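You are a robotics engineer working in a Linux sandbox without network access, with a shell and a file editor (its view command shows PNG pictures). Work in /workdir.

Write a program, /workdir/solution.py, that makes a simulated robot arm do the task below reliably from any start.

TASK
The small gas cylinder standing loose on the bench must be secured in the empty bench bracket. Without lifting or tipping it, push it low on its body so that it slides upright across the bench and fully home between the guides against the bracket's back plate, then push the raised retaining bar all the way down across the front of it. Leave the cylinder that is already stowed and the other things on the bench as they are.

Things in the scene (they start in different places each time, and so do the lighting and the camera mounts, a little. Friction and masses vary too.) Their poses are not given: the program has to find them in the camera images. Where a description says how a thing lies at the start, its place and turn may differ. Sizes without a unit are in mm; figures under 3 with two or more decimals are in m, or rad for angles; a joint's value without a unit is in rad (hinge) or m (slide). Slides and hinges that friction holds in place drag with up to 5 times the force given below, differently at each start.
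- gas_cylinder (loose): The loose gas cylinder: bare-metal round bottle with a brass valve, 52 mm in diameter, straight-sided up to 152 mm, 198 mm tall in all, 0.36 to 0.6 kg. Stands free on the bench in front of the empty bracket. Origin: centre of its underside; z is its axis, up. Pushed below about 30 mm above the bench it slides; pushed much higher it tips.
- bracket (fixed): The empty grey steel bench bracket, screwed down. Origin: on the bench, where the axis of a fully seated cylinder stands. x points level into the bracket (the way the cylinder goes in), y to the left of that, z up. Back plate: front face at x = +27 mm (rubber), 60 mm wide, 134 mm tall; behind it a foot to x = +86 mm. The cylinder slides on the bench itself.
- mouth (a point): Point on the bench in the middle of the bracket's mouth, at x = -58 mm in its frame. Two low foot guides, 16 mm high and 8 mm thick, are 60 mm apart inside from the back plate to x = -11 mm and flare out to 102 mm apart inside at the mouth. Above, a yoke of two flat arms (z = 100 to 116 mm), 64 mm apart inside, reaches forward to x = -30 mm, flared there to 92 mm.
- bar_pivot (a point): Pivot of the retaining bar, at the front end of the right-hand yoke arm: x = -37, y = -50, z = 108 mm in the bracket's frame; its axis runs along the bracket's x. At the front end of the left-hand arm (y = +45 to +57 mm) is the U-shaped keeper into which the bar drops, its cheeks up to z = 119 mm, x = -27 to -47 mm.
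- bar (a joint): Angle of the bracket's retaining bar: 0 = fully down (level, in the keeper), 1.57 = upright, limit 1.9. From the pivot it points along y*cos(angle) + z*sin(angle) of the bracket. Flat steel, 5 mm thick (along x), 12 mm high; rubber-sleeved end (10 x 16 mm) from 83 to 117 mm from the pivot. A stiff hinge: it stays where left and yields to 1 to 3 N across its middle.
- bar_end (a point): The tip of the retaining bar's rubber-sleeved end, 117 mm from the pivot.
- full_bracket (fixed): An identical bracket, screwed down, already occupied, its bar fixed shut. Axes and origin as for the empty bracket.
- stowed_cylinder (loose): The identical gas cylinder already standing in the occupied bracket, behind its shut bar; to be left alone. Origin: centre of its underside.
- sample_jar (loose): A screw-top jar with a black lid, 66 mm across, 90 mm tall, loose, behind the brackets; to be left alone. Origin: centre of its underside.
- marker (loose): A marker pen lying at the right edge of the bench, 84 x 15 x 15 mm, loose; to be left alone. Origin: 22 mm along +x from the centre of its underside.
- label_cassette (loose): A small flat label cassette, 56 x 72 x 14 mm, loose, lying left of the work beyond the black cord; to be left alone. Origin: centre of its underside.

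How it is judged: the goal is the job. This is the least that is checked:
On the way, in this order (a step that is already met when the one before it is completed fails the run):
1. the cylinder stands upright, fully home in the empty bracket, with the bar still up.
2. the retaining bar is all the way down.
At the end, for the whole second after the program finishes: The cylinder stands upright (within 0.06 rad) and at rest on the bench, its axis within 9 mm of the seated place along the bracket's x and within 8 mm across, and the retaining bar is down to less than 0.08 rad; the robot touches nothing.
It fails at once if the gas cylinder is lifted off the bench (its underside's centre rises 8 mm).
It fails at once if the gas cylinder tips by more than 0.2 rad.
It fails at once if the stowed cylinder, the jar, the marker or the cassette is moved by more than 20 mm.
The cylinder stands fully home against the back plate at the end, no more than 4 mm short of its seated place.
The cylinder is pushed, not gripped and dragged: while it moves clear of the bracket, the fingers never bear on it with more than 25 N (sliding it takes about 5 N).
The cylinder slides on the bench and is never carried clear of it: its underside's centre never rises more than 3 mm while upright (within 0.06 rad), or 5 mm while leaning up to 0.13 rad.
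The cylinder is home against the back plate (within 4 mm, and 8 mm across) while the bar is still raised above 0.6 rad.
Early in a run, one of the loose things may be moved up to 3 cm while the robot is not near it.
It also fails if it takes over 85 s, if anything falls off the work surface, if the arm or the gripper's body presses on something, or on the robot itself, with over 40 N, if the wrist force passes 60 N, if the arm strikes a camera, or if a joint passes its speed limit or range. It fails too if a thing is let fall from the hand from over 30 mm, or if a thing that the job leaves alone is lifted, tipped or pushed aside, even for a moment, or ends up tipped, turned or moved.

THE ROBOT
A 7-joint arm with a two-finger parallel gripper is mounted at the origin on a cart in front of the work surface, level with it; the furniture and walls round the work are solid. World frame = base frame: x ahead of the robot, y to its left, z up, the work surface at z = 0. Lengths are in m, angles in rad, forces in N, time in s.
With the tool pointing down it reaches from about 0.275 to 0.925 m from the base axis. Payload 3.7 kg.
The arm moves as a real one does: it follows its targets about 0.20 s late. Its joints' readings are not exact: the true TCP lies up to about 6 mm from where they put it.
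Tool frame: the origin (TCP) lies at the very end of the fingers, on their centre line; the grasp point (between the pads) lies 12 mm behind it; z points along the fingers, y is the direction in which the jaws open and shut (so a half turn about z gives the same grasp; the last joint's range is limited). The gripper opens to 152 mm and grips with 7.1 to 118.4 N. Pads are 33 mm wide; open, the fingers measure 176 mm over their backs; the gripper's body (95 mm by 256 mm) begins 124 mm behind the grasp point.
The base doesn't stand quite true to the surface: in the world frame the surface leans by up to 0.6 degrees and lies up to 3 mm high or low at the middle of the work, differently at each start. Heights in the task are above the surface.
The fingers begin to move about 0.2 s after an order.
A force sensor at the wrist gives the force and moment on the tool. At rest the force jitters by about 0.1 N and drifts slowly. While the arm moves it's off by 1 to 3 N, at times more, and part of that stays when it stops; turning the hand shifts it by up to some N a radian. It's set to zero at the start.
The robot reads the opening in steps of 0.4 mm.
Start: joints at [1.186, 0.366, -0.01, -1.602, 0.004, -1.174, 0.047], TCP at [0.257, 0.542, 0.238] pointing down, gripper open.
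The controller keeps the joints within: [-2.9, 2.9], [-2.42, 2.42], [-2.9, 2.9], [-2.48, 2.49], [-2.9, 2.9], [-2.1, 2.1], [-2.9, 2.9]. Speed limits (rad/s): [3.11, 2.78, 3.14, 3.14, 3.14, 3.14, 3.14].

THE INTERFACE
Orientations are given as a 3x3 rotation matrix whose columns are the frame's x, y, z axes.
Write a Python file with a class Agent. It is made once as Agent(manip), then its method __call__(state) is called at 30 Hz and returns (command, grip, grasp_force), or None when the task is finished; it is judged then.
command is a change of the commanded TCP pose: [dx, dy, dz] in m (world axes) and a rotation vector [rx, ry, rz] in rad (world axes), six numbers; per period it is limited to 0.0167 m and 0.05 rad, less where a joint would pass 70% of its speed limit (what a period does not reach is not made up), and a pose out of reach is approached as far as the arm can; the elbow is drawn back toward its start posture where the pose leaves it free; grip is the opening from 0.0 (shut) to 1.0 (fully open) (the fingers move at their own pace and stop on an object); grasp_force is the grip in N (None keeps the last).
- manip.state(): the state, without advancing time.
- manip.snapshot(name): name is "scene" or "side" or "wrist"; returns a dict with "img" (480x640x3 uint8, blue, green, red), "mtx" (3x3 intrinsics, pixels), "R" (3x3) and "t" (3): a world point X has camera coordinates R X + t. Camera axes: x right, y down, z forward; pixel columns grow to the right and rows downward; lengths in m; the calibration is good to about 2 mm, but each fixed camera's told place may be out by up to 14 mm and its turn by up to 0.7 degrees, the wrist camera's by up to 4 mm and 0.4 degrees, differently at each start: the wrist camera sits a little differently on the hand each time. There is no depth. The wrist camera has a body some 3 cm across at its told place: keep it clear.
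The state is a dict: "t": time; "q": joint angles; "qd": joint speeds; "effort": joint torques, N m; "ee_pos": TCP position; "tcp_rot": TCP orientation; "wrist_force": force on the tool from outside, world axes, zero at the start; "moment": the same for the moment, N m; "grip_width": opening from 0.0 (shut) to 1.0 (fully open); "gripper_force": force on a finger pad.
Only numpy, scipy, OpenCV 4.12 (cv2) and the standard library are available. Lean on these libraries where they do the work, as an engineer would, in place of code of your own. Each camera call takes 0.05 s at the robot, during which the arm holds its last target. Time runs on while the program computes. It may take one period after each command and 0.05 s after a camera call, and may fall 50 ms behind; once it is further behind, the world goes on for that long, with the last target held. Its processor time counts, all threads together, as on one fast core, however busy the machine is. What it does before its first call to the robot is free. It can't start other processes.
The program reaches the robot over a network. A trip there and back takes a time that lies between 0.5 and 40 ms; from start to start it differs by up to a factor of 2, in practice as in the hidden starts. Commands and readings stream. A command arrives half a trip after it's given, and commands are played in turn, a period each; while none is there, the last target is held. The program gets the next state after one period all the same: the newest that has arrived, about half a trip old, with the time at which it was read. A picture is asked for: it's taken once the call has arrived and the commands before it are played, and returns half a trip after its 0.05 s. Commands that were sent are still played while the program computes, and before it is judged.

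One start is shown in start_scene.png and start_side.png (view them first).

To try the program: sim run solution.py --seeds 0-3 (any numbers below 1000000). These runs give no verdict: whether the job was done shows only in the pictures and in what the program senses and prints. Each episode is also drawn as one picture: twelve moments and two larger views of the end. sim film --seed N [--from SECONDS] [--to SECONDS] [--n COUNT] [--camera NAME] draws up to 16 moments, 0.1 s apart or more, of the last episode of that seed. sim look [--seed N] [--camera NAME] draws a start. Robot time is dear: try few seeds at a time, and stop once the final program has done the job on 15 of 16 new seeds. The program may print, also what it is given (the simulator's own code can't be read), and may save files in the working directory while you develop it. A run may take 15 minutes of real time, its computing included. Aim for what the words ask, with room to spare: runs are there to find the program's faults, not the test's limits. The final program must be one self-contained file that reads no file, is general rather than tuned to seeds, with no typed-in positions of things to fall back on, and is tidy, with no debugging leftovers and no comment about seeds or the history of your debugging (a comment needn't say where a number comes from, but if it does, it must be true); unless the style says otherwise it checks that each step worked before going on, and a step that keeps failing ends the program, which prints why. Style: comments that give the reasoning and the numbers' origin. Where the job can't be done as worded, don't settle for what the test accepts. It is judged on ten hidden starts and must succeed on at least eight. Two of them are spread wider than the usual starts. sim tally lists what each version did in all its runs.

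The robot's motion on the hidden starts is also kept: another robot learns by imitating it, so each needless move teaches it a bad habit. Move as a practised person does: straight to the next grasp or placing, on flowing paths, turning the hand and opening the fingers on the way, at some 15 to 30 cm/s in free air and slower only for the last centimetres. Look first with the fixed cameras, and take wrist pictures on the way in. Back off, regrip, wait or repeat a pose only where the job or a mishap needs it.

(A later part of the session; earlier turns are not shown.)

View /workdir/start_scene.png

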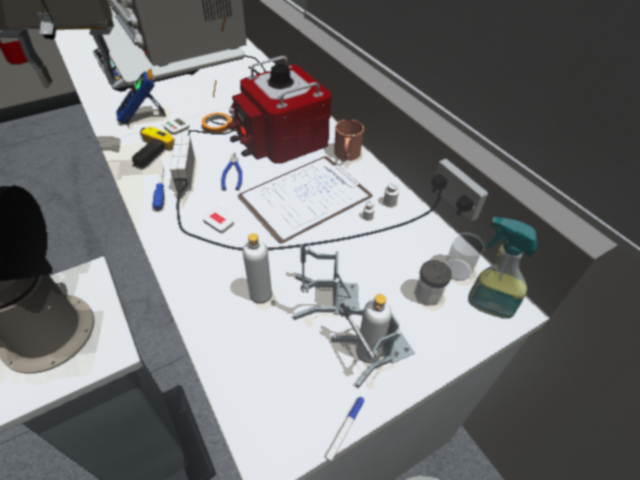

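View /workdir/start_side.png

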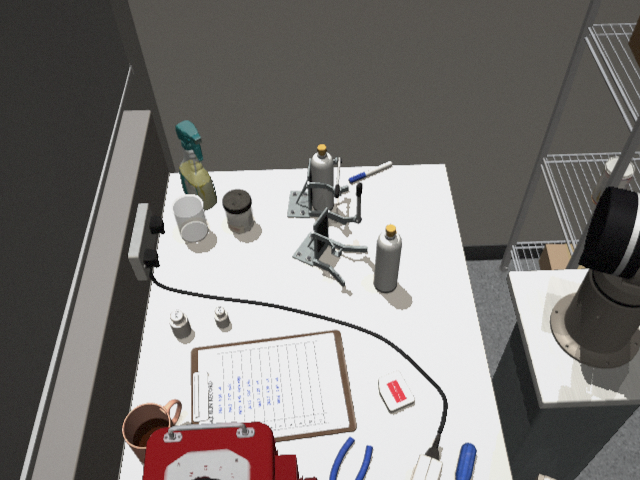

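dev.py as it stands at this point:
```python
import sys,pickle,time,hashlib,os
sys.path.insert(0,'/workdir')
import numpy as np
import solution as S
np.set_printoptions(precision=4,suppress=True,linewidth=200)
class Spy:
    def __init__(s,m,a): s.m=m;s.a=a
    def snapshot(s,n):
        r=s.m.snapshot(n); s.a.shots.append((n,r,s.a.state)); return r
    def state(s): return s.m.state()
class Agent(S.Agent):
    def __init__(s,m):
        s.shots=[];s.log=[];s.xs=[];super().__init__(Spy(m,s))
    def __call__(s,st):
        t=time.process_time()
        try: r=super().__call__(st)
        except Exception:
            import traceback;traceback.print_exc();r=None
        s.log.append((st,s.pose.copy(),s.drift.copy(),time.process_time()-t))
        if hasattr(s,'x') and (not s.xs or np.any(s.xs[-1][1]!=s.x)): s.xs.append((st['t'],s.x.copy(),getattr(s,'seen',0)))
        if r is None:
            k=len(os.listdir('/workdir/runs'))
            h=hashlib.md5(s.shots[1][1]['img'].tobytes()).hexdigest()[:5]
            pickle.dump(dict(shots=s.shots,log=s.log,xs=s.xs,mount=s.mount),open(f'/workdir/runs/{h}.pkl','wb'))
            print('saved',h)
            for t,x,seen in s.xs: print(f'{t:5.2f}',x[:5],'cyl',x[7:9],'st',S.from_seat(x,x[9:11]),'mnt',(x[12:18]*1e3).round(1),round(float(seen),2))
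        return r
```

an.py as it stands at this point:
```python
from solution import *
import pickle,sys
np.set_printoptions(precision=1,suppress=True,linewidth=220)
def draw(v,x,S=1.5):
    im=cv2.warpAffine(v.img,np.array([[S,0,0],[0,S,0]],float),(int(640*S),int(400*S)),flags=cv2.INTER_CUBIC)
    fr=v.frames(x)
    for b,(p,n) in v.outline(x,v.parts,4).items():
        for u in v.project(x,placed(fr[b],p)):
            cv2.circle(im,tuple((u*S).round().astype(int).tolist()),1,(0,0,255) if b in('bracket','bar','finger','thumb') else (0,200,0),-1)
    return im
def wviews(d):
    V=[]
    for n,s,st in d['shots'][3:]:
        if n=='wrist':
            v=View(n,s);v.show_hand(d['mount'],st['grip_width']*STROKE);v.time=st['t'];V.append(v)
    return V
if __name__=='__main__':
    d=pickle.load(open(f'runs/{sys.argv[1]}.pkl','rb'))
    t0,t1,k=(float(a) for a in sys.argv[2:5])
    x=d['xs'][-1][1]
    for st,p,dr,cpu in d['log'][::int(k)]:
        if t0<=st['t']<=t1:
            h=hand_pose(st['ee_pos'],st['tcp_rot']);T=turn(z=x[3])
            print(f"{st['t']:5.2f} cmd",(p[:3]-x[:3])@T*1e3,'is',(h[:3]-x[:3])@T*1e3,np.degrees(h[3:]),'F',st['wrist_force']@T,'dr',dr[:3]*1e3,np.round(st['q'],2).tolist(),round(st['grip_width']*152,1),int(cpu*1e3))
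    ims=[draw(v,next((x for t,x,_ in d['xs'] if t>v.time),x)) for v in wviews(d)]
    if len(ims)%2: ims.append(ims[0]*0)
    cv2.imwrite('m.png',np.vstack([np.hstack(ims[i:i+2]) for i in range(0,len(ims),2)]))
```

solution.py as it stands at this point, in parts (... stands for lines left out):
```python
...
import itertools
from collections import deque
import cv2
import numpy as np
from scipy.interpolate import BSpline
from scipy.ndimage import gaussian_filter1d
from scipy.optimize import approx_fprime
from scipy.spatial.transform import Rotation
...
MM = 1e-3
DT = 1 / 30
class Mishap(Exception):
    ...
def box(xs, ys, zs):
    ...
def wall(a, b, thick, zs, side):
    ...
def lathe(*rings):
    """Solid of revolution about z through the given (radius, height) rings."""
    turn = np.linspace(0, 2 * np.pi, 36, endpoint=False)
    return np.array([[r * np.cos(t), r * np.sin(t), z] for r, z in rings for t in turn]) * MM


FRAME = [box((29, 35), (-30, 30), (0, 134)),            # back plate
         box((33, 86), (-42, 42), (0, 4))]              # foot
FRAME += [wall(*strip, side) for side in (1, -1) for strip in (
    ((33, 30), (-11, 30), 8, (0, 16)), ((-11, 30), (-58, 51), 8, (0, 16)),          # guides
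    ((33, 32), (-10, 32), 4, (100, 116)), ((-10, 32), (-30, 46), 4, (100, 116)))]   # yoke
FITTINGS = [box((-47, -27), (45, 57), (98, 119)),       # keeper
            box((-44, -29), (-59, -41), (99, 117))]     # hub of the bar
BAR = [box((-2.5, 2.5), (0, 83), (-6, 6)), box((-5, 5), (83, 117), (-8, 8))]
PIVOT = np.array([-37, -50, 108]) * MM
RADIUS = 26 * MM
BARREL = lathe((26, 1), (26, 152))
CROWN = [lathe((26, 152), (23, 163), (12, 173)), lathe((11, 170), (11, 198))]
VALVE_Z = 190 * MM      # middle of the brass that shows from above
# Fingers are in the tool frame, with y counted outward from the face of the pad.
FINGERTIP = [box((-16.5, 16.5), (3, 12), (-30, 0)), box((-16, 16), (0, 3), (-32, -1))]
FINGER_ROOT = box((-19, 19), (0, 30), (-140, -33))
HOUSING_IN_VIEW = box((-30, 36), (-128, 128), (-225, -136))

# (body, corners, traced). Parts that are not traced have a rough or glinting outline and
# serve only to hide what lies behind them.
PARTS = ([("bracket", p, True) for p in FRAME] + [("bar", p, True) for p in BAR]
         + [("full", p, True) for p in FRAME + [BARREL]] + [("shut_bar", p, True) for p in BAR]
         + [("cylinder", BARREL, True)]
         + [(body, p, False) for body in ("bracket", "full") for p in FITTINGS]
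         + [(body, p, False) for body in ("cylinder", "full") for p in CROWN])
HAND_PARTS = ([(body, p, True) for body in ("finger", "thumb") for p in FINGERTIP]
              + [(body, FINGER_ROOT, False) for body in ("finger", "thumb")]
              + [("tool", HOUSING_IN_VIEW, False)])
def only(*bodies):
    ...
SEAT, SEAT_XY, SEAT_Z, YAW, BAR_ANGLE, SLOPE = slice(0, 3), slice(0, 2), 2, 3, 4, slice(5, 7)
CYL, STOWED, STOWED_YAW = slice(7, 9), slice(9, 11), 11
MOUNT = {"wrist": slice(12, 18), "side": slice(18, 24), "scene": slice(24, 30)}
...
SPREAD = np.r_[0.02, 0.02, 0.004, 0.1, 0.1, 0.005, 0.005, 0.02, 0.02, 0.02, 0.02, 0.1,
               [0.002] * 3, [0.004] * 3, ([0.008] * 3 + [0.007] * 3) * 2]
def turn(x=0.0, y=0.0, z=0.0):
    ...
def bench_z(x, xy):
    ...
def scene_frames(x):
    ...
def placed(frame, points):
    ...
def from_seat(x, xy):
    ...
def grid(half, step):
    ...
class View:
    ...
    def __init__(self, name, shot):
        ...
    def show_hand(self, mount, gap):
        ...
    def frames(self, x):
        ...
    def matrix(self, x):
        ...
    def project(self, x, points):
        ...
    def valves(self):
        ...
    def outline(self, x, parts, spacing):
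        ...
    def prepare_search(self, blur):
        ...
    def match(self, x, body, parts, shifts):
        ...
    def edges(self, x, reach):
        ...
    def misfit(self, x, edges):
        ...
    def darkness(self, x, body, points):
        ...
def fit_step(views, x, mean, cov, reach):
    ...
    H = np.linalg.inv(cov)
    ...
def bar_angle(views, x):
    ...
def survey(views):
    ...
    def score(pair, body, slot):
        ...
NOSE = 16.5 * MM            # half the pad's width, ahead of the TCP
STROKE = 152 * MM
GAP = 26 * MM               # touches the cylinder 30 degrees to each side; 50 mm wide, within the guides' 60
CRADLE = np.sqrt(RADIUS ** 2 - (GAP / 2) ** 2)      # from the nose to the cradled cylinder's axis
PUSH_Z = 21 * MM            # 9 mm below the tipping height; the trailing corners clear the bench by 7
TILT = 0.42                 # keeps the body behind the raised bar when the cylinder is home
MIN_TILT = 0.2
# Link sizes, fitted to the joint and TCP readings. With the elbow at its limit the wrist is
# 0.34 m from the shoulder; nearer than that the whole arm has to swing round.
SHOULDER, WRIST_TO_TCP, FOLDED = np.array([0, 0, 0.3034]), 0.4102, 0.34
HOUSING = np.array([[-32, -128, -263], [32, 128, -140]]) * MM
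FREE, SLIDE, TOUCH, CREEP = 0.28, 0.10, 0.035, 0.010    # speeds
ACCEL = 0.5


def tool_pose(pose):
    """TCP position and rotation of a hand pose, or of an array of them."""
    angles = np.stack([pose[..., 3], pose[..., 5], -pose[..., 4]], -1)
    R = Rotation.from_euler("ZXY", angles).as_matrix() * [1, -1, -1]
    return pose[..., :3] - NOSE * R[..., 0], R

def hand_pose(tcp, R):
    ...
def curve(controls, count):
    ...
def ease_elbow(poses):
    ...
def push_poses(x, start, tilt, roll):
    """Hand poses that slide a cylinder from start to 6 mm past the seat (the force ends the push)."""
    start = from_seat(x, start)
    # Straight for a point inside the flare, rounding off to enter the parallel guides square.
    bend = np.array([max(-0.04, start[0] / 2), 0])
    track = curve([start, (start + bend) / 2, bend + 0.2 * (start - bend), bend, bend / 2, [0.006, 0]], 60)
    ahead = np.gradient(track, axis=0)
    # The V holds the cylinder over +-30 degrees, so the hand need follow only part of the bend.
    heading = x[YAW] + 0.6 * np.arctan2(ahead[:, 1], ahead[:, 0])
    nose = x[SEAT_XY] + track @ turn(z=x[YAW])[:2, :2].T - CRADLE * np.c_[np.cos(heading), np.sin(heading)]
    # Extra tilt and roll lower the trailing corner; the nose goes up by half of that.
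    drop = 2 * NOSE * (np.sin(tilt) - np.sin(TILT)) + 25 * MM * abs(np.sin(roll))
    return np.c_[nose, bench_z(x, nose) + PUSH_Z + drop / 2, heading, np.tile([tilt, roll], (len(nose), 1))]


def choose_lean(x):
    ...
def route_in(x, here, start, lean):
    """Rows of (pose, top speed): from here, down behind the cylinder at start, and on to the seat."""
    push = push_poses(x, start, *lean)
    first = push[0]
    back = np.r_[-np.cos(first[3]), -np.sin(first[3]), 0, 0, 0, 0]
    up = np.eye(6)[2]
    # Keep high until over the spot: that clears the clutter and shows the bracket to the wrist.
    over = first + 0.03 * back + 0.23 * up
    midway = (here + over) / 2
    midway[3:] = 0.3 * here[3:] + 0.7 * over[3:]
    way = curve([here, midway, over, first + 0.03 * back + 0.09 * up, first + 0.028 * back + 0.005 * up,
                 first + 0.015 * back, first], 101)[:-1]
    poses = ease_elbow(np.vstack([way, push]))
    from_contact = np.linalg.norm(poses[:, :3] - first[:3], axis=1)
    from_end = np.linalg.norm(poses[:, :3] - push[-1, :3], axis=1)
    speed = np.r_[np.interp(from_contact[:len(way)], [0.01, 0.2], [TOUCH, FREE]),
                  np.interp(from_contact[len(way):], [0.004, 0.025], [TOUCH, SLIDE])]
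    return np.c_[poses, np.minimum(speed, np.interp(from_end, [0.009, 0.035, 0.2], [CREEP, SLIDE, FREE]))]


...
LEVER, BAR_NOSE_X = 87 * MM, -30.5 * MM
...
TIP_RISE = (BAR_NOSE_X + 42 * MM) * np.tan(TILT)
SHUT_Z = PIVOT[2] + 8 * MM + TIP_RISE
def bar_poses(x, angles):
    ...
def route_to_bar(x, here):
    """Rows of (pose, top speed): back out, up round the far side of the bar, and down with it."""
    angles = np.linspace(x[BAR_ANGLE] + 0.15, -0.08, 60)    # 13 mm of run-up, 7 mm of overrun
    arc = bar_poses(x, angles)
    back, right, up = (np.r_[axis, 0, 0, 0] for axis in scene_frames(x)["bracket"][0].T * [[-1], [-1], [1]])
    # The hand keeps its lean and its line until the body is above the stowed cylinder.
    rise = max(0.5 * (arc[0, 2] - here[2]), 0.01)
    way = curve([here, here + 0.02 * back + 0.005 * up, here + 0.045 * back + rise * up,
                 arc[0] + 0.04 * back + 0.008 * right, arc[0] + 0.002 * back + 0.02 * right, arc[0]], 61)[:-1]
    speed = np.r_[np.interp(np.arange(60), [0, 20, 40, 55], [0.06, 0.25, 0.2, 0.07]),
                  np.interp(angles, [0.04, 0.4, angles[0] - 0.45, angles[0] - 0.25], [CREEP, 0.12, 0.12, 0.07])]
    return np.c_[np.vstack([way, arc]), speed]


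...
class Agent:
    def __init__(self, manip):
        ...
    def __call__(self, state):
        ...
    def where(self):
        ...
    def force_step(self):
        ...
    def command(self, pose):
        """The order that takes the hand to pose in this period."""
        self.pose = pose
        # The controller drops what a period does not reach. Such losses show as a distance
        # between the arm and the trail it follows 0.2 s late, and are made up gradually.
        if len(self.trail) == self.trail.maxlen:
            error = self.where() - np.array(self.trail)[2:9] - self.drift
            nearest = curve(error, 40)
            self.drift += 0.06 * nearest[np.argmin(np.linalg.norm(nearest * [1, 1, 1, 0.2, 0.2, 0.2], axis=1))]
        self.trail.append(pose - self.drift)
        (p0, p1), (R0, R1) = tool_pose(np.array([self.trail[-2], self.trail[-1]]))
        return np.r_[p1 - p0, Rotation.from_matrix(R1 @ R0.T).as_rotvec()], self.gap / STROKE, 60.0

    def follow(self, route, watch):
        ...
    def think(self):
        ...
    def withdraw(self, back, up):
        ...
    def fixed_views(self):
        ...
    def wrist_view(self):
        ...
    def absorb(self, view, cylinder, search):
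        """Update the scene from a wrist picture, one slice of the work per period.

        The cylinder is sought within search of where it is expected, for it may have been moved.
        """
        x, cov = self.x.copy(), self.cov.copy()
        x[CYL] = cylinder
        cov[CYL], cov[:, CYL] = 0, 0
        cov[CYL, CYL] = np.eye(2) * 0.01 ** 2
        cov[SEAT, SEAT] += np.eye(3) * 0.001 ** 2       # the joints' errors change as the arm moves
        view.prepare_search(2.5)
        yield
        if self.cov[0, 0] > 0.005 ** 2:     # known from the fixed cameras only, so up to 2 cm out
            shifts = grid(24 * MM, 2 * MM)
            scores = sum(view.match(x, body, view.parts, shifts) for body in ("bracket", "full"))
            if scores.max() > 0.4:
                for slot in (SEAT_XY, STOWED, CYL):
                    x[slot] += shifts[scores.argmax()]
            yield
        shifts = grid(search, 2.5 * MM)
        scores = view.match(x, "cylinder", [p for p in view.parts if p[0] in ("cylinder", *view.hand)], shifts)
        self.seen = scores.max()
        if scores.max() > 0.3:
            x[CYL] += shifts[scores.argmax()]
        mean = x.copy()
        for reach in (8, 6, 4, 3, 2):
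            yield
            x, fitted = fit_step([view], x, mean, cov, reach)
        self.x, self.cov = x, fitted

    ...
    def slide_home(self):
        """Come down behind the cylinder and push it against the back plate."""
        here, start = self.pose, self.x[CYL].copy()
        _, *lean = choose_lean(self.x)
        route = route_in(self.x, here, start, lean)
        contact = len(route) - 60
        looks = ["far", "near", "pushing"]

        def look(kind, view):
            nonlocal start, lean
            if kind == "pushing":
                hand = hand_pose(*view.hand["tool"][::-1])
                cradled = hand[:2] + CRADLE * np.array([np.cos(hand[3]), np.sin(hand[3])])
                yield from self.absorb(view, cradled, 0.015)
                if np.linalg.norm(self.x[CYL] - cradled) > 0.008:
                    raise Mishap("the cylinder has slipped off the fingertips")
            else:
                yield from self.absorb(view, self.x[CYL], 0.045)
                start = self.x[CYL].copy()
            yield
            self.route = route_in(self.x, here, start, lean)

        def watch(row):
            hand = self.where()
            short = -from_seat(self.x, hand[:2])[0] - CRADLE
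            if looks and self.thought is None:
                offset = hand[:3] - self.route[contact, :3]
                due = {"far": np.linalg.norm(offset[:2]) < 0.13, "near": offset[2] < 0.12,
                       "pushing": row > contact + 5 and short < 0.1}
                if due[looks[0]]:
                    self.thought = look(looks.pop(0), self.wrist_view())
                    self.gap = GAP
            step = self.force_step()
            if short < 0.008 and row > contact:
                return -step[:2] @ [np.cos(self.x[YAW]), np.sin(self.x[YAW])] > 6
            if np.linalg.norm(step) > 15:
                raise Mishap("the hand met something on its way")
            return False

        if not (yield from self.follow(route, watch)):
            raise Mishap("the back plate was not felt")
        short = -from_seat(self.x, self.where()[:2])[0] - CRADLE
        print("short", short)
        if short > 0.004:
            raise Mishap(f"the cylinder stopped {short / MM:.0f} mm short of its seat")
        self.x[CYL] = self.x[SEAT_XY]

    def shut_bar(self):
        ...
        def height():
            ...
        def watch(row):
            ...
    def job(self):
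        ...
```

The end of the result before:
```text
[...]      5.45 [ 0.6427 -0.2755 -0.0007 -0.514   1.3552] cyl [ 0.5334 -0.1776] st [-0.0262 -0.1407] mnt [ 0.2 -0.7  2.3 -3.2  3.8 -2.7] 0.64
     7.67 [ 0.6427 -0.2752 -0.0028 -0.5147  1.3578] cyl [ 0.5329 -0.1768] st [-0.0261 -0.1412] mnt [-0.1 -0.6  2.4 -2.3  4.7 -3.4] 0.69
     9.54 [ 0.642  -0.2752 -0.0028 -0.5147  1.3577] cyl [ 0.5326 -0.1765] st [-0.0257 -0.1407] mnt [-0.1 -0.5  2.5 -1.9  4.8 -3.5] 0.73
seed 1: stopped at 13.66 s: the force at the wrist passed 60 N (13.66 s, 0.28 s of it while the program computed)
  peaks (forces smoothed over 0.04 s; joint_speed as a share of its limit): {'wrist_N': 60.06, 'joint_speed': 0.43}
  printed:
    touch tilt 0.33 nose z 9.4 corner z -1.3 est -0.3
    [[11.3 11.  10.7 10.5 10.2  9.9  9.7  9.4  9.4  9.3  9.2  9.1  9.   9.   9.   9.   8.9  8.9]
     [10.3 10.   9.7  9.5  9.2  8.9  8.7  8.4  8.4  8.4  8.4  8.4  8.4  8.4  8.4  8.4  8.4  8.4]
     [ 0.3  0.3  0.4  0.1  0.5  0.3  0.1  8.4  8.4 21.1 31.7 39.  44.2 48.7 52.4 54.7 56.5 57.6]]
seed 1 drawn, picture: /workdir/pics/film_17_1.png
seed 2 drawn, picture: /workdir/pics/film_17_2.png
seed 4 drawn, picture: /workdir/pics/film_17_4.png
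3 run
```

```bash
cd /workdir; python3 - <<'E'
s=open('solution.py').read()
def rep(a,b):
    global s
    assert s.count(a)==1,(s.count(a),a)
    s=s.replace(a,b)
rep('''FITTINGS = [''','''FRAME += [lathe((4, 0), (4, 15))[::3] + np.array([-56.4, 54.7 * side, 0]) * MM for side in (1, -1)]     # guide tips
FITTINGS = [''')
rep("box((-16.5, 16.5), (3, 12), (-30, 0))","box((-16.5, 16.5), (3, 11), (-30, 0))")
rep('''[("bar", p, True) for p in BAR]
''','''[("bar", p, True) for p in BAR]
''')
rep("FREE, SLIDE, TOUCH, CREEP = 0.28, 0.10, 0.035, 0.010","FREE, SLIDE, TOUCH, CREEP = 0.28, 0.08, 0.03, 0.004")
rep("np.interp(from_end, [0.009, 0.035, 0.2], [CREEP, SLIDE, FREE])","np.interp(from_end, [0.010, 0.04, 0.2], [CREEP, SLIDE, FREE])")
rep("np.interp(angles, [0.04, 0.4, angles[0] - 0.45, angles[0] - 0.25]","np.interp(angles, [0.05, 0.45, angles[0] - 0.45, angles[0] - 0.25]")
rep("    return np.c_[nose, bench_z(x, nose) + PUSH_Z + drop / 2,","    climb = np.linspace(0, 1 * MM, len(nose))\n    return np.c_[nose, bench_z(x, nose) + PUSH_Z + drop / 2 + climb,")
rep('''            error = self.where() - np.array(self.trail)[2:9] - self.drift
            nearest = curve(error, 40)
            self.drift += 0.06 * nearest[np.argmin(np.linalg.norm(nearest * [1, 1, 1, 0.2, 0.2, 0.2], axis=1))]
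''','''            errors = curve(self.where() - np.array(self.trail)[2:9] - self.drift, 40)
            error = errors[np.argmin(np.linalg.norm(errors / SLACK, axis=1))]
            self.drift += 0.1 * (error - np.clip(error, -SLACK, SLACK))
''')
rep("ACCEL = 0.5\n","ACCEL = 0.5\nSLACK = np.array([0.003] * 3 + [0.015] * 3)\n")
a=s.index('        looks = ["far"');b=s.index('        if not (yield from self.follow(route, watch)):')
s=s[:a]+'''        looks, rest = 0, None

        def look(view):
            yield from self.absorb(view, self.x[CYL], 0.045)
            yield
            self.route = route_in(self.x, here, self.x[CYL], lean)

        def watch(row):
            nonlocal looks, rest
            hand = self.where()
            offset = hand[:3] - self.route[contact, :3]
            if self.thought is None and (
                    looks == 0 and np.linalg.norm(offset[:2]) < 0.15
                    or looks == 1 and offset[2] < 0.12 and self.state["grip_width"] * STROKE < GAP + 2 * MM):
                self.thought, self.gap, looks = look(self.wrist_view()), GAP, looks + 1
            step = self.force_step()
            if row < contact:
                rest = np.median(self.forces, axis=0)
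            else:
                press = self.forces[-1][2] - rest[2]
                self.drift[2] -= np.clip(press - 2, 0, 5) * 0.04 * MM
            if row > contact and -from_seat(self.x, hand[:2])[0] - CRADLE < 0.008:
                return -step[:2] @ [np.cos(self.x[YAW]), np.sin(self.x[YAW])] > 6
            if np.linalg.norm(step) > 15:
                raise Mishap("the hand met something on its way")
            return False

'''+s[b:]
rep('''        cov[SEAT, SEAT] +=''','''        cov[BAR_ANGLE, BAR_ANGLE] = 1e-6
        cov[SEAT, SEAT] +=''')
open('solution.py','w').write(s)
E
sim run dev.py --seeds 4; python3 an.py f907b 3 20 3
```

```text
seed 4: ran (8.63 s, 0.28 s of it while the program computed)
  peaks (forces smoothed over 0.04 s; joint_speed as a share of its limit): {'wrist_N': 17.51, 'joint_speed': 0.25}
  printed:
    Giving up: the hand met something on its way
    saved f907b
     0.00 [ 0.6374 -0.2754 -0.0007 -0.524   1.35  ] cyl [ 0.5301 -0.1769] st [-0.0243 -0.1411] mnt [0. 0. 0. 0. 0. 0.] 0.0
     3.55 [ 0.6425 -0.276  -0.0008 -0.5215  1.35  ] cyl [ 0.5333 -0.1778] st [-0.025 -0.141] mnt [ 0.3 -1.1  2.2 -2.7  3.5 -3.9] 0.67
     4.50 [ 0.6414 -0.2764 -0.0017 -0.5203  1.35  ] cyl [ 0.5324 -0.1778] st [-0.0253 -0.141 ] mnt [ 0.8 -0.6  2.3 -0.8  1.6 -4.9] 0.72
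seed 4 drawn, picture: /workdir/pics/film_18_4.png
1 run
 3.00 cmd [-272.1  108.2  229.5] is [-329.5  162.7  242.3] [-24.6  20.4  -1. ] F [-3.1  6.2 -1.8] dr [0. 0. 0.] [0.94, -0.04, -0.47, -2.22, -0.43, -0.79, 1.17] 151.9 0
 3.10 cmd [-252.    89.9  222.6] is [-309.   144.1  239.1] [-27.5  21.   -0.9] F [-2.9  5.6 -1.3] dr [0. 0. 0.] [0.89, -0.02, -0.5, -2.22, -0.44, -0.77, 1.16] 151.9 0
 3.20 cmd [-232.8   72.5  212.1] is [-289.3  124.8  234.1] [-30.   21.5  -1.1] F [-1.3  6.4 -1.2] dr [0. 0. 0.] [0.85, 0.0, -0.53, -2.22, -0.44, -0.73, 1.15] 151.9 0
 3.38 cmd [-216.1   57.3  196.8] is [-253.2   90.1  221.7] [-34.   22.7  -1.7] F [ 1.1  6.1 -1.5] dr [0. 0. 0.] [0.76, 0.06, -0.57, -2.22, -0.44, -0.65, 1.11] 151.9 3
 3.48 cmd [-204.8   47.1  177.5] is [-241.    77.8  215.1] [-35.5  23.   -1.9] F [-2.8  6.7 -1.4] dr [0. 0. 0.] [0.72, 0.09, -0.58, -2.22, -0.44, -0.62, 1.09] 151.9 8
 3.58 cmd [-199.1   42.3  157.2] is [-226.2   69.5  207.6] [-36.9  23.6  -1.6] F [-2.3  6.9 -0.1] dr [0. 0. 0.] [0.68, 0.13, -0.58, -2.22, -0.43, -0.57, 1.08] 149.4 0
 3.68 cmd [-196.2   40.9  138.6] is [-212.2   60.6  194. ] [-38.3  24.1  -1.4] F [-1.   5.9 -0.8] dr [0.3 0.  0. ] [0.64, 0.17, -0.59, -2.22, -0.42, -0.51, 1.07] 131.0 0
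 3.78 cmd [-195.    40.8  122.2] is [-203.8   52.4  175.3] [-39.2  24.3  -1.6] F [-1.2  6.3 -1.8] dr [0.5 0.2 0. ] [0.6, 0.22, -0.59, -2.24, -0.41, -0.44, 1.07] 109.0 1
 3.88 cmd [-194.4   40.8  107.6] is [-198.6   47.1  156.5] [-39.7  24.4  -1.7] F [-2.1  5.6 -3. ] dr [0.5 0.4 0. ] [0.57, 0.27, -0.59, -2.26, -0.41, -0.38, 1.06] 86.6 0
 3.98 cmd [-193.9   40.8   94.8] is [-195.8   44.5  139.2] [-39.9  24.4  -1.8] F [-1.4  5.4 -2.2] dr [0.5 0.4 0. ] [0.55, 0.31, -0.59, -2.27, -0.4, -0.32, 1.06] 64.2 0
 4.08 cmd [-193.6   40.8   83.5] is [-194.4   44.   123.5] [-39.9  24.4  -1.8] F [-1.7  6.  -3.1] dr [0.5 0.4 0. ] [0.54, 0.35, -0.59, -2.29, -0.4, -0.26, 1.06] 41.5 0
 4.18 cmd [-193.1   40.7   73.4] is [-193.7   44.7  109.4] [-39.7  24.4  -1.8] F [-1.3  5.4 -1.8] dr [0.5 0.4 0. ] [0.53, 0.39, -0.59, -2.3, -0.39, -0.21, 1.06] 28.1 0
 4.37 cmd [-192.6   40.6   64.5] is [-193.3   45.7   87.7] [-39.6  24.3  -1.8] F [-1.9  6.8 -3.2] dr [0.5 0.7 0. ] [0.52, 0.45, -0.59, -2.32, -0.36, -0.14, 1.05] 26.0 9
 4.47 cmd [-191.9   40.5   56.6] is [-193.1   45.    80.1] [-39.6  24.3  -1.9] F [-2.2  6.7 -2. ] dr [0.5 0.8 0. ] [0.52, 0.47, -0.59, -2.32, -0.35, -0.12, 1.04] 26.0 10
 4.57 cmd [-191.3   40.3   49.5] is [-192.3   43.8   72.7] [-39.6  24.3  -2. ] F [-2.3  7.4 -1.8] dr [0.5 0.8 0. ] [0.51, 0.49, -0.59, -2.32, -0.34, -0.1, 1.04] 26.0 0
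 4.67 cmd [-190.5   40.    43.1] is [-191.6   41.3   64.3] [-39.8  24.3  -2.1] F [-1.7  6.9 -2.1] dr [0.5 0.8 0. ] [0.5, 0.51, -0.59, -2.33, -0.32, -0.07, 1.02] 26.0 0
 4.77 cmd [-189.3   39.6   37.4] is [-190.8   38.3   56.5] [-40.   24.3  -2.3] F [-1.3  6.1 -1.4] dr [0.5 0.8 0. ] [0.5, 0.54, -0.59, -2.33, -0.3, -0.05, 1.01] 26.0 0
 4.87 cmd [-187.5   39.2   32.5] is [-189.9   36.4   49.5] [-40.2  24.3  -2.4] F [-1.7  7.  -1.1] dr [0.5 0.6 0. ] [0.49, 0.56, -0.59, -2.33, -0.28, -0.03, 0.99] 26.0 0
 4.97 cmd [-185.    38.8   28.6] is [-189.2   37.    42.7] [-40.1  24.2  -2.4] F [-2.4  6.5 -1.9] dr [0.5 0.5 0. ] [0.48, 0.57, -0.58, -2.33, -0.26, -0.01, 0.98] 26.0 0
 5.07 cmd [-181.8   38.2   25.9] is [-188.7   37.5   36.7] [-40.   24.2  -2.5] F [-2.5  7.2 -2.2] dr [0.5 0.5 0. ] [0.48, 0.59, -0.57, -2.33, -0.24, -0.0, 0.96] 26.0 0
 5.17 cmd [-178.5   37.6   24.4] is [-188.4   36.6   31.4] [-40.   24.   -2.5] F [-1.6  7.  -2.1] dr [0.5 0.5 0. ] [0.47, 0.6, -0.57, -2.33, -0.23, 0.01, 0.95] 26.0 1
 5.27 cmd [-175.4   37.    23.6] is [-188.4   34.6   27. ] [-40.1  23.8  -2.7] F [-2.8  5.7 -2.2] dr [0.2 0.5 0. ] [0.46, 0.61, -0.56, -2.33, -0.21, 0.02, 0.93] 26.0 0
 5.37 cmd [-172.5   36.5   23.2] is [-184.7   34.5   25. ] [-40.1  23.9  -2.6] F [-2.8  6.4 -2. ] dr [-0.1  0.5  0. ] [0.45, 0.61, -0.55, -2.33, -0.2, 0.02, 0.91] 26.0 0
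 5.47 cmd [-169.5   36.    23. ] is [-179.3   35.7   24.5] [-40.   24.   -2.5] F [-2.   6.3 -2. ] dr [-0.1  0.5  0. ] [0.43, 0.62, -0.55, -2.32, -0.18, 0.02, 0.89] 26.0 0
 5.57 cmd [-166.6   35.5   23. ] is [-174.4   36.7   24.4] [-39.9  24.2  -2.3] F [-1.8  6.9 -1.5] dr [-0.1  0.5  0. ] [0.43, 0.62, -0.54, -2.31, -0.17, 0.02, 0.88] 26.0 0
 5.67 cmd [-163.6   34.7   23. ] is [-169.9   37.4   24.5] [-39.9  24.3  -2.2] F [-1.6  6.3 -1.7] dr [-0.1  0.5  0. ] [0.42, 0.62, -0.54, -2.3, -0.16, 0.02, 0.86] 26.0 0
 5.77 cmd [-160.4   33.7   22.9] is [-166.6   37.1   24.4] [-39.8  24.3  -2.2] F [-1.9  6.5 -1.5] dr [-0.1  0.5  0. ] [0.41, 0.62, -0.53, -2.29, -0.15, 0.02, 0.84] 26.0 0
 5.87 cmd [-156.7   32.6   22.9] is [-164.3   35.9   24.1] [-39.9  24.3  -2.3] F [-2.1  6.5 -1.9] dr [-0.1  0.5  0. ] [0.4, 0.62, -0.53, -2.29, -0.14, 0.01, 0.83] 26.0 0
 5.97 cmd [-152.3   31.3   22.9] is [-162.1   34.6   23.6] [-39.9  24.1  -2.4] F [-6.3  7.8  0.2] dr [-0.1  0.5 -0. ] [0.39, 0.62, -0.52, -2.28, -0.13, 0.0, 0.81] 26.0 0
 6.07 cmd [-146.7   29.6   22.9] is [-158.9   33.5   23.5] [-39.9  24.1  -2.4] F [-6.4  7.9  0.4] dr [-0.1  0.5 -0.1] [0.38, 0.62, -0.52, -2.28, -0.12, -0.0, 0.8] 26.0 0
 6.17 cmd [-139.8   27.5   22.8] is [-154.6   32.2   23.6] [-39.9  24.1  -2.4] F [-6.1  7.9 -0.6] dr [-0.1  0.5 -0.1] [0.37, 0.62, -0.51, -2.27, -0.11, -0.0, 0.78] 26.0 0
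 6.27 cmd [-132.2   25.2   22.8] is [-149.4   30.7   23.6] [-39.9  24.1  -2.4] F [-5.8  7.5 -0.5] dr [-0.1  0.5 -0.1] [0.35, 0.62, -0.51, -2.26, -0.11, -0.01, 0.77] 26.0 0
 6.37 cmd [-124.6   22.9   22.7] is [-143.2   28.9   23.6] [-39.9  24.1  -2.4] F [-6.1  7.4 -0.6] dr [-0.1  0.5 -0.1] [0.33, 0.62, -0.5, -2.25, -0.1, -0.01, 0.75] 26.0 0
 6.47 cmd [-116.9   20.5   22.7] is [-136.    26.7   23.6] [-39.9  24.2  -2.4] F [-5.4  7.1 -1.6] dr [-0.1  0.5 -0.1] [0.31, 0.62, -0.49, -2.24, -0.1, -0.02, 0.73] 26.0 0
 6.57 cmd [-109.2   18.2   22.7] is [-128.6   24.3   23.5] [-39.9  24.1  -2.4] F [-5.2  8.  -1.1] dr [-0.1  0.5 -0.1] [0.29, 0.62, -0.48, -2.22, -0.09, -0.03, 0.72] 26.0 1
 6.67 cmd [-101.6   15.9   22.7] is [-121.    22.    23.5] [-39.9  24.1  -2.4] F [-4.8  7.3 -1.3] dr [-0.1  0.5 -0.1] [0.27, 0.63, -0.47, -2.21, -0.09, -0.03, 0.7] 26.0 0
 6.77 cmd [-93.9  13.6  22.7] is [-113.4   19.6   23.5] [-40.   24.1  -2.4] F [-5.   7.6 -1.8] dr [-0.1  0.5 -0.1] [0.25, 0.63, -0.46, -2.2, -0.09, -0.04, 0.69] 26.0 0
 6.87 cmd [-86.3  11.3  22.7] is [-105.8   17.2   23.4] [-40.   24.1  -2.4] F [-4.8  7.4 -1.9] dr [-0.1  0.5 -0.1] [0.23, 0.63, -0.45, -2.18, -0.09, -0.05, 0.67] 26.0 0
 6.97 cmd [-78.7   8.8  22.7] is [-98.2  15.   23.4] [-39.9  24.1  -2.4] F [-4.1  7.5 -1.9] dr [-0.1  0.5 -0.1] [0.21, 0.63, -0.44, -2.17, -0.08, -0.05, 0.66] 26.0 1
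 7.07 cmd [-71.1   6.2  22.7] is [-90.5  12.7  23.4] [-39.9  24.1  -2.4] F [-4.7  6.7 -1.9] dr [-0.1  0.5 -0.1] [0.19, 0.63, -0.43, -2.15, -0.08, -0.06, 0.65] 26.0 0
 7.17 cmd [-63.6   3.5  22.8] is [-82.9  10.5  23.3] [-39.6  24.1  -2.4] F [-4.7  7.4 -1. ] dr [-0.1  0.5 -0.1] [0.17, 0.63, -0.42, -2.14, -0.08, -0.07, 0.63] 26.0 0
 7.27 cmd [-55.8   1.5  22.8] is [-76.8   7.5  20.9] [-38.8  23.9  -2.4] F [-11.3  12.8  11.7] dr [-0.1  0.5 -0.6] [0.14, 0.63, -0.4, -2.13, -0.08, -0.07, 0.6] 26.0 0
```

```bash
cd /workdir; sed -i 's/np.round(st\[.q.\],2)/np.round(st["q"],3)/' an.py; python3 an.py f907b 6.9 20 1; python3 - <<'E'
import pickle,numpy as np
import cv2
np.set_printoptions(precision=3,suppress=True,linewidth=200)
d=pickle.load(open('/workdir/runs/f907b.pkl','rb'))
for st,p,dr,_ in d['log'][-22:]: print(round(st['t'],2),np.degrees(p[3:]),st['qd'],st['effort'].round(1),st['moment'])
E
```

```text
 6.90 cmd [-83.7  10.5  22.7] is [-103.2   16.5   23.4] [-39.9  24.1  -2.4] F [-4.5  8.  -1.6] dr [-0.1  0.5 -0.1] [0.225, 0.63, -0.45, -2.177, -0.084, -0.049, 0.669] 26.0 0
 6.93 cmd [-81.2   9.7  22.7] is [-100.7   15.8   23.4] [-39.9  24.1  -2.4] F [-4.5  8.4 -1.4] dr [-0.1  0.5 -0.1] [0.219, 0.631, -0.447, -2.172, -0.084, -0.051, 0.664] 26.0 0
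 6.97 cmd [-78.7   8.8  22.7] is [-98.2  15.   23.4] [-39.9  24.1  -2.4] F [-4.1  7.5 -1.9] dr [-0.1  0.5 -0.1] [0.212, 0.631, -0.444, -2.168, -0.083, -0.054, 0.66] 26.0 1
 7.00 cmd [-76.1   8.   22.7] is [-95.6  14.2  23.4] [-39.9  24.1  -2.4] F [-4.2  7.3 -2. ] dr [-0.1  0.5 -0.1] [0.206, 0.632, -0.441, -2.163, -0.082, -0.056, 0.655] 26.0 0
 7.03 cmd [-73.6   7.1  22.7] is [-93.1  13.5  23.4] [-39.9  24.1  -2.4] F [-4.7  7.3 -2. ] dr [-0.1  0.5 -0.1] [0.199, 0.633, -0.438, -2.158, -0.082, -0.059, 0.65] 26.0 0
 7.07 cmd [-71.1   6.2  22.7] is [-90.5  12.7  23.4] [-39.9  24.1  -2.4] F [-4.7  6.7 -1.9] dr [-0.1  0.5 -0.1] [0.193, 0.633, -0.435, -2.154, -0.081, -0.061, 0.645] 26.0 0
 7.10 cmd [-68.6   5.2  22.7] is [-87.9  12.   23.4] [-39.8  24.1  -2.4] F [-4.7  7.  -2.1] dr [-0.1  0.5 -0.1] [0.186, 0.634, -0.432, -2.149, -0.081, -0.063, 0.64] 26.0 1
 7.13 cmd [-66.1   4.4  22.8] is [-85.4  11.2  23.3] [-39.7  24.1  -2.4] F [-4.1  7.3 -2.2] dr [-0.1  0.5 -0.1] [0.178, 0.634, -0.428, -2.145, -0.081, -0.064, 0.634] 26.0 0
 7.17 cmd [-63.6   3.5  22.8] is [-82.9  10.5  23.3] [-39.6  24.1  -2.4] F [-4.7  7.4 -1. ] dr [-0.1  0.5 -0.1] [0.17, 0.634, -0.423, -2.141, -0.081, -0.065, 0.627] 26.0 0
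 7.20 cmd [-61.    2.7  22.8] is [-80.5   9.6  22.9] [-39.4  24.1  -2.4] F [-6.3  8.3  2. ] dr [-0.1  0.5 -0.2] [0.161, 0.634, -0.417, -2.138, -0.081, -0.066, 0.619] 26.0 0
 7.23 cmd [-58.4   2.1  22.8] is [-78.5   8.6  22.1] [-39.2  24.1  -2.4] F [-8.9 10.3  8.1] dr [-0.1  0.5 -0.4] [0.15, 0.634, -0.411, -2.135, -0.081, -0.066, 0.609] 26.0 0
 7.27 cmd [-55.8   1.5  22.8] is [-76.8   7.5  20.9] [-38.8  23.9  -2.4] F [-11.3  12.8  11.7] dr [-0.1  0.5 -0.6] [0.138, 0.634, -0.402, -2.133, -0.082, -0.066, 0.598] 26.0 0
 7.30 cmd [-55.8   1.5  22.8] is [-75.5   6.3  19.2] [-38.2  23.7  -2.6] F [-10.4  13.6  11.6] dr [-0.1  0.5 -0.8] [0.124, 0.634, -0.392, -2.132, -0.087, -0.066, 0.585] 26.0 0
6.6 [-39.92   24.064  -2.292] [-0.209  0.014  0.096  0.134  0.029 -0.066 -0.156] [-20.6 -12.9   1.2  24.8   3.5  -0.5  -0.8] [1.432 1.077 0.036]
6.63 [-39.92   24.064  -2.292] [-0.209  0.016  0.094  0.135  0.028 -0.068 -0.154] [-20.6 -13.    1.3  24.9   3.6  -0.4  -0.8] [1.429 1.082 0.035]
6.67 [-39.92   24.064  -2.292] [-0.209  0.014  0.094  0.136  0.026 -0.067 -0.152] [-20.5 -13.1   1.3  25.    3.5  -0.4  -0.8] [1.425 1.081 0.034]
6.7 [-39.92   24.064  -2.292] [-0.206  0.017  0.094  0.137  0.026 -0.069 -0.15 ] [-20.5 -13.3   1.3  25.1   3.6  -0.5  -0.8] [1.42  1.077 0.031]
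6.73 [-39.92   24.064  -2.292] [-0.205  0.017  0.094  0.137  0.026 -0.068 -0.15 ] [-20.4 -13.5   1.3  25.2   3.5  -0.4  -0.8] [1.417 1.08  0.037]
6.77 [-39.92   24.064  -2.292] [-0.203  0.017  0.093  0.138  0.025 -0.068 -0.147] [-20.3 -13.6   1.3  25.3   3.5  -0.4  -0.8] [1.427 1.082 0.031]
6.8 [-39.92   24.064  -2.292] [-0.201  0.018  0.094  0.137  0.024 -0.071 -0.144] [-20.3 -13.8   1.4  25.4   3.5  -0.4  -0.8] [1.418 1.089 0.022]
6.83 [-39.92   24.064  -2.292] [-0.2    0.019  0.093  0.139  0.024 -0.07  -0.144] [-20.4 -14.    1.3  25.5   3.5  -0.4  -0.8] [1.418 1.08  0.024]
6.87 [-39.911  24.064  -2.292] [-0.199  0.019  0.091  0.139  0.023 -0.071 -0.141] [-20.3 -14.2   1.4  25.6   3.5  -0.4  -0.8] [1.408 1.08  0.028]
6.9 [-39.861  24.064  -2.292] [-0.199  0.021  0.093  0.14   0.022 -0.07  -0.142] [-20.3 -14.3   1.3  25.7   3.4  -0.4  -0.8] [1.411 1.077 0.027]
6.93 [-39.732  24.064  -2.292] [-0.195  0.019  0.092  0.141  0.023 -0.072 -0.139] [-20.2 -14.6   1.3  25.8   3.4  -0.4  -0.7] [1.404 1.081 0.033]
6.97 [-39.505  24.064  -2.292] [-0.196  0.021  0.091  0.142  0.023 -0.072 -0.138] [-20.3 -14.8   1.3  25.8   3.4  -0.4  -0.9] [1.395 1.082 0.02 ]
7.0 [-39.149  24.064  -2.292] [-0.193  0.022  0.091  0.141  0.02  -0.07  -0.138] [-20.5 -15.3   1.4  25.9   3.5  -0.3  -0.8] [1.396 1.086 0.023]
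7.03 [-38.637  24.064  -2.292] [-0.196  0.021  0.092  0.14   0.017 -0.069 -0.143] [-21.2 -16.3   1.7  25.8   3.4  -0.3  -0.8] [1.396 1.089 0.014]
7.07 [-37.957  24.064  -2.292] [-0.2    0.018  0.1    0.136  0.01  -0.063 -0.15 ] [-22.7 -17.8   2.3  25.6   3.4  -0.3  -0.8] [1.392 1.077 0.016]
7.1 [-37.117  24.064  -2.292] [-0.213  0.015  0.11   0.13  -0.001 -0.054 -0.166] [-24.5 -20.1   3.1  25.2   3.3  -0.2  -0.9] [1.395 1.082 0.012]
7.13 [-36.152  24.064  -2.292] [-0.234  0.005  0.128  0.12  -0.002 -0.039 -0.192] [-26.9 -22.9   4.2  24.9   2.5  -0.1  -0.9] [1.387 1.07  0.023]
7.17 [-35.118  24.064  -2.292] [-0.263 -0.002  0.153  0.105 -0.002 -0.018 -0.225] [-29.7 -30.4   5.5  24.4   1.   -0.2  -0.9] [1.394 1.036 0.036]
7.2 [-34.082  24.064  -2.292] [-0.301 -0.     0.184  0.087 -0.002  0.    -0.267] [-32.7 -45.7   6.9  23.8  -1.4  -0.2  -0.8] [1.503 0.979 0.098]
7.23 [-33.105  24.064  -2.292] [-0.343 -0.001  0.226  0.068  0.001 -0.001 -0.319] [-36.1 -65.6   8.2  23.1  -4.5   0.6  -0.8] [1.811 0.788 0.291]
7.27 [-32.262  24.064  -2.292] [-0.393 -0.001  0.271  0.048 -0.095  0.004 -0.363] [-39.5 -90.    8.6  22.6  -5.5   1.7  -0.8] [2.211 0.597 0.519]
7.3 [-32.262  24.064  -2.292] [-0.446 -0.024  0.319  0.029 -0.161  0.001 -0.415] [ -40.8 -104.     8.5   22.4   -5.2    3.2   -0.8] [2.382 0.463 0.628]
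```

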